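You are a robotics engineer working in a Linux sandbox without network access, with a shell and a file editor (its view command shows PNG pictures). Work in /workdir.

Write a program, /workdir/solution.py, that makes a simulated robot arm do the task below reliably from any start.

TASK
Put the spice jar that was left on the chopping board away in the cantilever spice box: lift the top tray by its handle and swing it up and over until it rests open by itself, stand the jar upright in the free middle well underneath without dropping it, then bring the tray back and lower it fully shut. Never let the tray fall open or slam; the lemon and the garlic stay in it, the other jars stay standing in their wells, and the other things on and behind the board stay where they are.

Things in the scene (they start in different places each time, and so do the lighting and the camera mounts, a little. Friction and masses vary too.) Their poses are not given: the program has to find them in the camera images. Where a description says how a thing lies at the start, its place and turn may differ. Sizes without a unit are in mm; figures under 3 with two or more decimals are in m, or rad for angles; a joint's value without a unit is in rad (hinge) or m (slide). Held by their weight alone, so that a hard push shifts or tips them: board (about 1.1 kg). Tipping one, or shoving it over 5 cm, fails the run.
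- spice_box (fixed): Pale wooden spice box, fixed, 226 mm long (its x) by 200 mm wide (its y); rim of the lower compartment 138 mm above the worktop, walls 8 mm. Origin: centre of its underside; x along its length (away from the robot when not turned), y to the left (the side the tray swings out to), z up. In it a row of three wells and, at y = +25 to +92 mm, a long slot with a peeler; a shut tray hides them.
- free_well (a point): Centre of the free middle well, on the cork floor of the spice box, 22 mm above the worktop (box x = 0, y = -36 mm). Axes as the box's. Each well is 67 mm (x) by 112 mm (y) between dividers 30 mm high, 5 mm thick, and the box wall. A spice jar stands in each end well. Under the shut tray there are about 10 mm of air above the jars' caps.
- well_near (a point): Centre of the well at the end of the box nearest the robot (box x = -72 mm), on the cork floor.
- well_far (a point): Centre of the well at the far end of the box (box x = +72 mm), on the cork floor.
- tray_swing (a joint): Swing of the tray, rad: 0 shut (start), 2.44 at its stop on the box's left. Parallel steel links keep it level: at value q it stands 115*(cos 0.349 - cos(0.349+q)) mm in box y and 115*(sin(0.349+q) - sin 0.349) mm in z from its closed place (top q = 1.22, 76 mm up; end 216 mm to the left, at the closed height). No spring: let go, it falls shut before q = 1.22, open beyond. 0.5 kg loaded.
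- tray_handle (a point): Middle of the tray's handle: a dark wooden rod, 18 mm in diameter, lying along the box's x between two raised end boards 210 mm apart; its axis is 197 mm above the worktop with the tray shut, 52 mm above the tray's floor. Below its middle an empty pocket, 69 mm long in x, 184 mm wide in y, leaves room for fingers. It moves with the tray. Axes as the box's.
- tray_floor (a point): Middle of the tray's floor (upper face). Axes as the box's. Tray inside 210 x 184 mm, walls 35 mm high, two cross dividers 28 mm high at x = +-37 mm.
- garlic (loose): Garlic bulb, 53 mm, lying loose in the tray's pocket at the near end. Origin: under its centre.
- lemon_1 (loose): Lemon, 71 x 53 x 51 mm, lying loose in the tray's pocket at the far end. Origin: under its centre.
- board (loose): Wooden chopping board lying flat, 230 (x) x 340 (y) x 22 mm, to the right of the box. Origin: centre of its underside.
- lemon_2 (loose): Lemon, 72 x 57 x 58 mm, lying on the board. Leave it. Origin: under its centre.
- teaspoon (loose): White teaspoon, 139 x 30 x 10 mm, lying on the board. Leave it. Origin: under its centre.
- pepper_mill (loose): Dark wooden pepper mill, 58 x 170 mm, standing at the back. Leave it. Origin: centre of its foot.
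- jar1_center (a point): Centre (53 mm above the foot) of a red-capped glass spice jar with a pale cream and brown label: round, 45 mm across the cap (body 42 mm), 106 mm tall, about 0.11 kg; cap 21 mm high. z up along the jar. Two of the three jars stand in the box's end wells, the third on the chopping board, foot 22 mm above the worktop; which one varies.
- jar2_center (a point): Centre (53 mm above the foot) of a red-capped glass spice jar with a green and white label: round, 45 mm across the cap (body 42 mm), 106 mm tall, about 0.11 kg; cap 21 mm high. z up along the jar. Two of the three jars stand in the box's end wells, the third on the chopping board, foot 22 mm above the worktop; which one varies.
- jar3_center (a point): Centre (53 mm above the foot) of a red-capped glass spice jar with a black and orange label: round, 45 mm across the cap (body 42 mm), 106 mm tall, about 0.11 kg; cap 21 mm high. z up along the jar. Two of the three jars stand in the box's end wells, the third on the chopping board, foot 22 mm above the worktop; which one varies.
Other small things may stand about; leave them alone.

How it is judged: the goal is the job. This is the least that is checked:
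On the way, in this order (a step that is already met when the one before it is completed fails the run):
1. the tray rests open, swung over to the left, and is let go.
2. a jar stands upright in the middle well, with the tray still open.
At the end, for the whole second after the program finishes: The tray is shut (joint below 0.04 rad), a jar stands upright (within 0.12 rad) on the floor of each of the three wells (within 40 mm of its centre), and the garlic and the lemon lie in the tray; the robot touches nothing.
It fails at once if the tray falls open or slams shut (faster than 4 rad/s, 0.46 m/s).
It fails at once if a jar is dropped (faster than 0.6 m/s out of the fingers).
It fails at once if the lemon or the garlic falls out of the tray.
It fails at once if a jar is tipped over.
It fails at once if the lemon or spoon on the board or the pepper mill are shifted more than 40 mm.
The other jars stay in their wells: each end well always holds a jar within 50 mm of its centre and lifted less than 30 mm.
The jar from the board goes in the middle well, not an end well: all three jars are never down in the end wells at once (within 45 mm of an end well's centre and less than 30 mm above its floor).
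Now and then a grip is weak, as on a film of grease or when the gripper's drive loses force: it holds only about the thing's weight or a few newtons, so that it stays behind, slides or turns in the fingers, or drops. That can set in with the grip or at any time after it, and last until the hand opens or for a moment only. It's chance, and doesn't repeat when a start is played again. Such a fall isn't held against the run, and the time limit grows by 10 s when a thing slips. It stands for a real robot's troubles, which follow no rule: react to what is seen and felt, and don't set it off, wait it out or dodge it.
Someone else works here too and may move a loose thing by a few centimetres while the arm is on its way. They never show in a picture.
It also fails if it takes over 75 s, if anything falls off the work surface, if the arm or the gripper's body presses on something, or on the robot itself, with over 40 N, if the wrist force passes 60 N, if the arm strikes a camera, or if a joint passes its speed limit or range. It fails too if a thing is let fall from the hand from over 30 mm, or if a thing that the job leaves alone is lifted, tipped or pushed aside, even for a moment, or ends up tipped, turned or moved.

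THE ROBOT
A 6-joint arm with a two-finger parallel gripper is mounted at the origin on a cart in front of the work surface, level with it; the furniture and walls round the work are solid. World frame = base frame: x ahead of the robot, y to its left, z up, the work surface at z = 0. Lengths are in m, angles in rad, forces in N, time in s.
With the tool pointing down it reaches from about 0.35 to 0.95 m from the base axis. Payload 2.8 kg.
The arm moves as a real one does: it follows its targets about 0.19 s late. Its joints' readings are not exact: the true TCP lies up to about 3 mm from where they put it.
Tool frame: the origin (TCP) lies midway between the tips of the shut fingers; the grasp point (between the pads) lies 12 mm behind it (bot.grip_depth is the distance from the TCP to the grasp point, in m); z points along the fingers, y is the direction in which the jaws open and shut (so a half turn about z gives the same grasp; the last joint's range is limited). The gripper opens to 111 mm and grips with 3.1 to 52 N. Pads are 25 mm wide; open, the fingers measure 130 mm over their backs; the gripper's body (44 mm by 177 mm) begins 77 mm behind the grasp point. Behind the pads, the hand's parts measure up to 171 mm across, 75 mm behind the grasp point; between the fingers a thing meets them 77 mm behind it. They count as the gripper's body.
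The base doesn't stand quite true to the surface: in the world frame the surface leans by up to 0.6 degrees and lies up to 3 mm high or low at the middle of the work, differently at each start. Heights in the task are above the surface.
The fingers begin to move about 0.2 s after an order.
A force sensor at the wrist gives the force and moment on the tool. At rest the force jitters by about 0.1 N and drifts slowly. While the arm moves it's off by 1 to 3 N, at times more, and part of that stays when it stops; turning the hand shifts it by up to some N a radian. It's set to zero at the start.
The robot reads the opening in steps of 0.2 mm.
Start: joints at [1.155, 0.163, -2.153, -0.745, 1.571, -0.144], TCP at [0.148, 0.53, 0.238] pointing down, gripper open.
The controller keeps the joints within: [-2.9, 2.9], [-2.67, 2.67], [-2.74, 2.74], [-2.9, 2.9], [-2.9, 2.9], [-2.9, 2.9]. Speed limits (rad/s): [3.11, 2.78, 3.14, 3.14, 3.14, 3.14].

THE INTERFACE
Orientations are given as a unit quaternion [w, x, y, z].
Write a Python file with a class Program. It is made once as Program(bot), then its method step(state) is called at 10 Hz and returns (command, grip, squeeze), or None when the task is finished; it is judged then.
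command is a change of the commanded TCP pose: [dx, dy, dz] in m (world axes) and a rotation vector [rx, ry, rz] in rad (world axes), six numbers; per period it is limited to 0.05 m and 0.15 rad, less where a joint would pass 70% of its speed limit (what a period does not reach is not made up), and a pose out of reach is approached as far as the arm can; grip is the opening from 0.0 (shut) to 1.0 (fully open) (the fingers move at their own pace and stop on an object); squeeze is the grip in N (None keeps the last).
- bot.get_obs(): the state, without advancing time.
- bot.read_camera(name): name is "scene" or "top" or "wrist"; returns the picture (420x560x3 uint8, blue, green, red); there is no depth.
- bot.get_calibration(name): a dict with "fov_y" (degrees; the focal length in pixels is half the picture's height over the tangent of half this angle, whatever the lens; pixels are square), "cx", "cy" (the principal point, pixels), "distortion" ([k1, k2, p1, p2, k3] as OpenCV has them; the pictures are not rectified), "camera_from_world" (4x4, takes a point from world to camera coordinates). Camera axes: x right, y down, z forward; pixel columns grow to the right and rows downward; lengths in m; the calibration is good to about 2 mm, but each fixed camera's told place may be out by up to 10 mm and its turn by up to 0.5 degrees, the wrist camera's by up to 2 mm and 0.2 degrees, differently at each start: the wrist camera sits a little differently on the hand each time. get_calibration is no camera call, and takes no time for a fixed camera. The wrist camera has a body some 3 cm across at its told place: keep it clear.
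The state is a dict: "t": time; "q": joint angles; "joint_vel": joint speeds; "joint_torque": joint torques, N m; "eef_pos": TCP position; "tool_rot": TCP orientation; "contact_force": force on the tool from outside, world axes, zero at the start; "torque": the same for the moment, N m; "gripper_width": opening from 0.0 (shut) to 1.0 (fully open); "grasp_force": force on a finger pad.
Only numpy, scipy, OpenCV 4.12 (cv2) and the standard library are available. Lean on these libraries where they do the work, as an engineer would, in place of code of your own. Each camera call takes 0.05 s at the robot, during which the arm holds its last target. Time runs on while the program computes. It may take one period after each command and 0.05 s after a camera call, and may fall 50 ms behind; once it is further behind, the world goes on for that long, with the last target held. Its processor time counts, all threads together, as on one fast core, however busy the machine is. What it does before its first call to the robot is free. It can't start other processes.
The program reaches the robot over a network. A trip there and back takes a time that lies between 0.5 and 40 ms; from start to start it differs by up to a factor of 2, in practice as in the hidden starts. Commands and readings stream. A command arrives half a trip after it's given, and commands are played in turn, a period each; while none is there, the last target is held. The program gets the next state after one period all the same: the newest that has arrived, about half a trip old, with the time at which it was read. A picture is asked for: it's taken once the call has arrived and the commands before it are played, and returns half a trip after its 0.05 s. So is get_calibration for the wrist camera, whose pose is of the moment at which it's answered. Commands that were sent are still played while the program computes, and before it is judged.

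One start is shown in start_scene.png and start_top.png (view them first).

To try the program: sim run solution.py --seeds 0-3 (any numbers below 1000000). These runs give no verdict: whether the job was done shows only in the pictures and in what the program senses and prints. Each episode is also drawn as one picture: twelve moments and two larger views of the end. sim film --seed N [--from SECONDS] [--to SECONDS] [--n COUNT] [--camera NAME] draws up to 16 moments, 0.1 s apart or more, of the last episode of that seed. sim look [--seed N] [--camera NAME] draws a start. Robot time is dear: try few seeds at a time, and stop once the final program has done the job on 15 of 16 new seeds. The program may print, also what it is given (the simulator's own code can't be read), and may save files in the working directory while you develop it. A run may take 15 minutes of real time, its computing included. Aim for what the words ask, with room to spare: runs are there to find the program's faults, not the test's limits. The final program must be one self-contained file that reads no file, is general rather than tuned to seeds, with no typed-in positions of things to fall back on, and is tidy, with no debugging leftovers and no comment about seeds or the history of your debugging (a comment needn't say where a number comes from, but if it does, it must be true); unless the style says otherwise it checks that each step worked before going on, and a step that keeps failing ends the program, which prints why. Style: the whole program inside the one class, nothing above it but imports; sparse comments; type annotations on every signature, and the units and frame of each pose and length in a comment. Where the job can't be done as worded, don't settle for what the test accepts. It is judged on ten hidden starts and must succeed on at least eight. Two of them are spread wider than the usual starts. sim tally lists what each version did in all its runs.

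View /workdir/start_scene.png

View /workdir/start_top.png

```bash
cd /workdir; ls -la; sim --help; sim run --help; sim look --help; sim film --help; nproc; python3 -V
```

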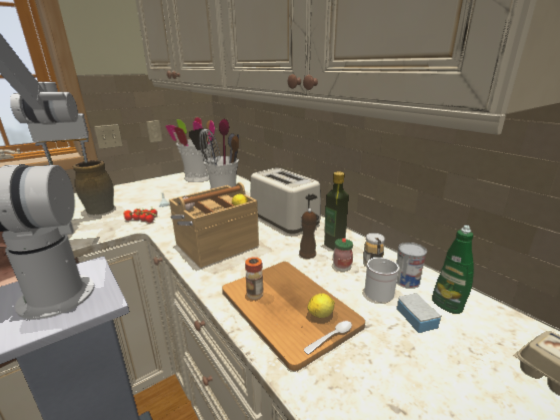

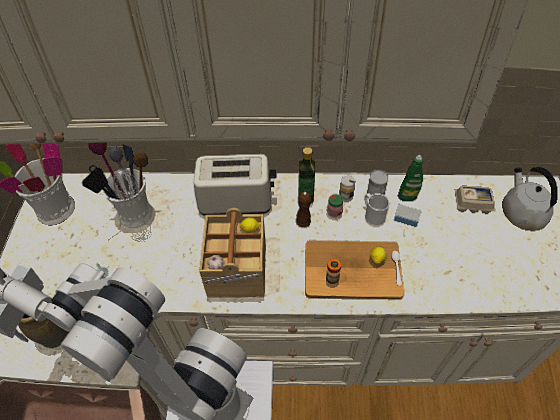

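```text
total 712
drwxr-xr-x  3 agent agent   4096 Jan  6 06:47 .
drwxr-xr-x 23 root  root    4096 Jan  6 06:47 ..
drwxr-xr-x  2 agent agent   4096 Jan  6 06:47 pics
-rw-r--r--  1 agent agent 288603 Jan  1  1970 start_scene.png
-rw-r--r--  1 agent agent 423213 Jan  1  1970 start_top.png
usage: sim [-h] {run,look,film,tally} ...

positional arguments:
  {run,look,film,tally}

options:
  -h, --help            show this help message and exit
usage: sim run [-h] [--seeds SEEDS] [--film] program

positional arguments:
  program

options:
  -h, --help     show this help message and exit
  --seeds SEEDS
  --film
usage: sim look [-h] [--seed SEED] [--camera CAMERA]

options:
  -h, --help       show this help message and exit
  --seed SEED
  --camera CAMERA
usage: sim film [-h] [--seed SEED] [--from START] [--to STOP] [--n N]
                [--camera CAMERA]

options:
  -h, --help       show this help message and exit
  --seed SEED
  --from START
  --to STOP
  --n N
  --camera CAMERA
4
Python 3.13.15
```

```bash
cd /workdir; mkdir -p dev; cat > dev/p0.py <<'E'
import numpy as np, cv2, pickle, time
class Program:
    def __init__(s, bot):
        s.bot=bot
        d={}
        print(bot.get_obs(), bot.grip_depth, [a for a in dir(bot) if a[0]!='_'])
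        for n in ['scene','top','wrist']:
            d[n]=(bot.read_camera(n),bot.get_calibration(n))
            c=d[n][1]; print(n,c, np.linalg.inv(np.array(c['camera_from_world'])).round(4))
        d['obs']=bot.get_obs()
        pickle.dump(d,open('dev/start_%d.pkl'%int(time.time()*1000),'wb'))
    def step(s,st): return None
E
sim run dev/p0.py --seeds 0-1; ls pics dev; python3 -c "import matplotlib; print('mpl')"; pip list 2>/dev/null
```

```bash
cd /workdir; for i in 2 3 4 5; do sim look --seed $i --camera top; done; sim look --seed 2 --camera wrist; sim look --seed 2;  ls pics
```

```text
seed 0: ran (1.45 s)
  peaks (forces smoothed over 0.04 s; joint_speed as a share of its limit): {'wrist_N': 0.02, 'joint_speed': 0.0}
  printed:
    {'t': 0.0, 'q': array([ 1.15457188,  0.16306782, -2.15377348, -0.7444823 ,  1.57079949,
           -0.14447451]), 'joint_vel': array([ 0.0015751 , -0.0009897 , -0.00320511, -0.00108479, -0.00272428,
           -0.00033528]), 'joint_torque': array([-1.75747776e-02, -2.29712765e+01,  2.22909084e+01, -4.36243004e+00,
            1.36096380e-03,  1.56609005e-03]), 'eef_pos': array([0.14749765, 0.52940874, 0.23786777]), 'tool_rot': array([ 3.76663445e-04,  7.96372021e-01,  6.04806575e-01, -6.84550023e-04]), 'contact_force': array([0., 0., 0.]), 'torque': array([-8.48443154e-05, -1.19378662e-03,  7.22133944e-04]), 'grasp_force': 0.0, 'gripper_width': 0.9998377793799567} 0.0115 ['PlanningError', 'get_calibration', 'get_obs', 'grip_depth', 'read_camera']
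    scene {'fov_y': 64.5345687482012, 'cx': 279.4223987367824, 'cy': 212.0148059601241, 'distortion': array([0.01850841, 0.        , 0.        , 0.        , 0.        ]), 'camera_from_world': array([[ 0.80423143, -0.59322086, -0.03606685, -0.61786966],
           [-0.272469  , -0.31409383, -0.90945352,  0.22924896],
           [ 0.52817843,  0.7412382 , -0.41423843,  0.94480764],
           [ 0.        ,  0.        ,  0.        ,  1.        ]])} [[ 0.8042 -0.2725  0.5282  0.0603]
     [-0.5932 -0.3141  0.7412 -0.9949]
     [-0.0361 -0.9095 -0.4142  0.5776]
     [ 0.      0.      0.      1.    ]]
    top {'fov_y': 47.10332027521497, 'cx': 285.63873881417885, 'cy': 211.976079080975, 'distortion': array([-0.15130985,  0.        ,  0.        ,  0.        ,  0.        ]), 'camera_from_world': array([[ 0.0176124 , -0.9998424 , -0.00222913, -0.19809207],
           [-0.79397088, -0.0126308 , -0.60782457,  0.59319709],
           [ 0.60770062,  0.01247511, -0.79406821,  1.42366949],
           [ 0.        ,  0.        ,  0.        ,  1.        ]])} [[ 0.0176 -0.794   0.6077 -0.3907]
     [-0.9998 -0.0126  0.0125 -0.2083]
     [-0.0022 -0.6078 -0.7941  1.4906]
     [ 0.      0.      0.      1.    ]]
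    wrist {'fov_y': 68.52963030083902, 'cx': 281.4549511091189, 'cy': 210.44910295360512, 'distortion': array([-0.06216749,  0.        ,  0.        ,  0.        ,  0.        ]), 'camera_from_world': array([[ 9.63046593e-01, -2.69334601e-01, -3.63667941e-04,
            -1.71415568e-02],
           [-2.57021689e-01, -9.19421833e-01,  2.97663139e-01,
             4.84986967e-01],
           [-8.05053469e-02, -2.86570001e-01, -9.54670898e-01,
             5.70134420e-01],
           [ 0.00000000e+00,  0.00000000e+00,  0.00000000e+00,
             1.00000000e+00]])} [[ 9.630e-01 -2.570e-01 -8.050e-02  1.871e-01]
     [-2.693e-01 -9.194e-01 -2.866e-01  6.047e-01]
     [-4.000e-04  2.977e-01 -9.547e-01  3.999e-01]
     [ 0.000e+00  0.000e+00  0.000e+00  1.000e+00]]
seed 1: ran (1.46 s)
  peaks (forces smoothed over 0.04 s; joint_speed as a share of its limit): {'wrist_N': 0.02, 'joint_speed': 0.0}
  printed:
    {'t': 0.0, 'q': array([ 1.15461127,  0.16309602, -2.15382535, -0.74451597,  1.57081058,
           -0.14438247]), 'joint_vel': array([-6.25898659e-04,  6.39013831e-04, -2.84734198e-03,  3.46127920e-05,
            3.43522331e-03,  2.54842523e-03]), 'joint_torque': array([-1.97947679e-01, -3.01526633e+01,  2.24291538e+01, -4.36943321e+00,
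            1.58015388e-03,  3.68248672e-03]), 'eef_pos': array([0.14746707, 0.5293989 , 0.2378351 ]), 'tool_rot': array([ 3.83083737e-04,  7.96387929e-01,  6.04785598e-01, -7.07513926e-04]), 'contact_force': array([0., 0., 0.]), 'torque': array([0.01383667, 0.00922391, 0.00521381]), 'grasp_force': 0.0, 'gripper_width': 0.9998377793799567} 0.0115 ['PlanningError', 'get_calibration', 'get_obs', 'grip_depth', 'read_camera']
    scene {'fov_y': 64.5345687482012, 'cx': 279.4223987367824, 'cy': 212.0148059601241, 'distortion': array([0.01850841, 0.        , 0.        , 0.        , 0.        ]), 'camera_from_world': array([[ 0.8061133 , -0.59167924, -0.00985004, -0.63609711],
           [-0.25757754, -0.33584481, -0.90601439,  0.22315614],
           [ 0.53276182,  0.7328874 , -0.42313225,  0.91465302],
           [ 0.        ,  0.        ,  0.        ,  1.        ]])} [[ 0.8061 -0.2576  0.5328  0.083 ]
     [-0.5917 -0.3358  0.7329 -0.9718]
     [-0.0099 -0.906  -0.4231  0.5829]
     [ 0.      0.      0.      1.    ]]
    top {'fov_y': 47.10332027521497, 'cx': 285.63873881417885, 'cy': 211.976079080975, 'distortion': array([-0.15130985,  0.        ,  0.        ,  0.        ,  0.        ]), 'camera_from_world': array([[-0.00723773, -0.9998297 , -0.01697595, -0.18587494],
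           [-0.80846672,  0.0158416 , -0.58832866,  0.5686993 ],
           [ 0.58849739,  0.00946633, -0.8084437 ,  1.43120963],
           [ 0.        ,  0.        ,  0.        ,  1.        ]])} [[-0.0072 -0.8085  0.5885 -0.3838]
     [-0.9998  0.0158  0.0095 -0.2084]
     [-0.017  -0.5883 -0.8084  1.4885]
     [ 0.      0.      0.      1.    ]]
    wrist {'fov_y': 68.52963030083902, 'cx': 281.4549511091189, 'cy': 210.44910295360512, 'distortion': array([-0.06216749,  0.        ,  0.        ,  0.        ,  0.        ]), 'camera_from_world': array([[ 9.63047875e-01, -2.69330016e-01, -3.65386422e-04,
            -1.71393882e-02],
           [-2.57016781e-01, -9.19423058e-01,  2.97663595e-01,
             4.84984702e-01],
           [-8.05056854e-02, -2.86570382e-01, -9.54670755e-01,
             5.70136982e-01],
           [ 0.00000000e+00,  0.00000000e+00,  0.00000000e+00,
             1.00000000e+00]])} [[ 9.630e-01 -2.570e-01 -8.050e-02  1.871e-01]
     [-2.693e-01 -9.194e-01 -2.866e-01  6.047e-01]
     [-4.000e-04  2.977e-01 -9.547e-01  3.999e-01]
     [ 0.000e+00  0.000e+00  0.000e+00  1.000e+00]]
2 run
dev:
p0.py
start_1799218075343.pkl
start_1799218077040.pkl

pics:
Traceback (most recent call last):
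  File "<string>", line 1, in <module>
    import matplotlib; print('mpl')
    ^^^^^^^^^^^^^^^^^
ModuleNotFoundError: No module named 'matplotlib'
```

```text
picture: /workdir/pics/look_1.png
picture: /workdir/pics/look_2.png
picture: /workdir/pics/look_3.png
picture: /workdir/pics/look_4.png
picture: /workdir/pics/look_5.png
picture: /workdir/pics/look_6.png
look_1.png
look_2.png
look_3.png
look_4.png
look_5.png
look_6.png
```

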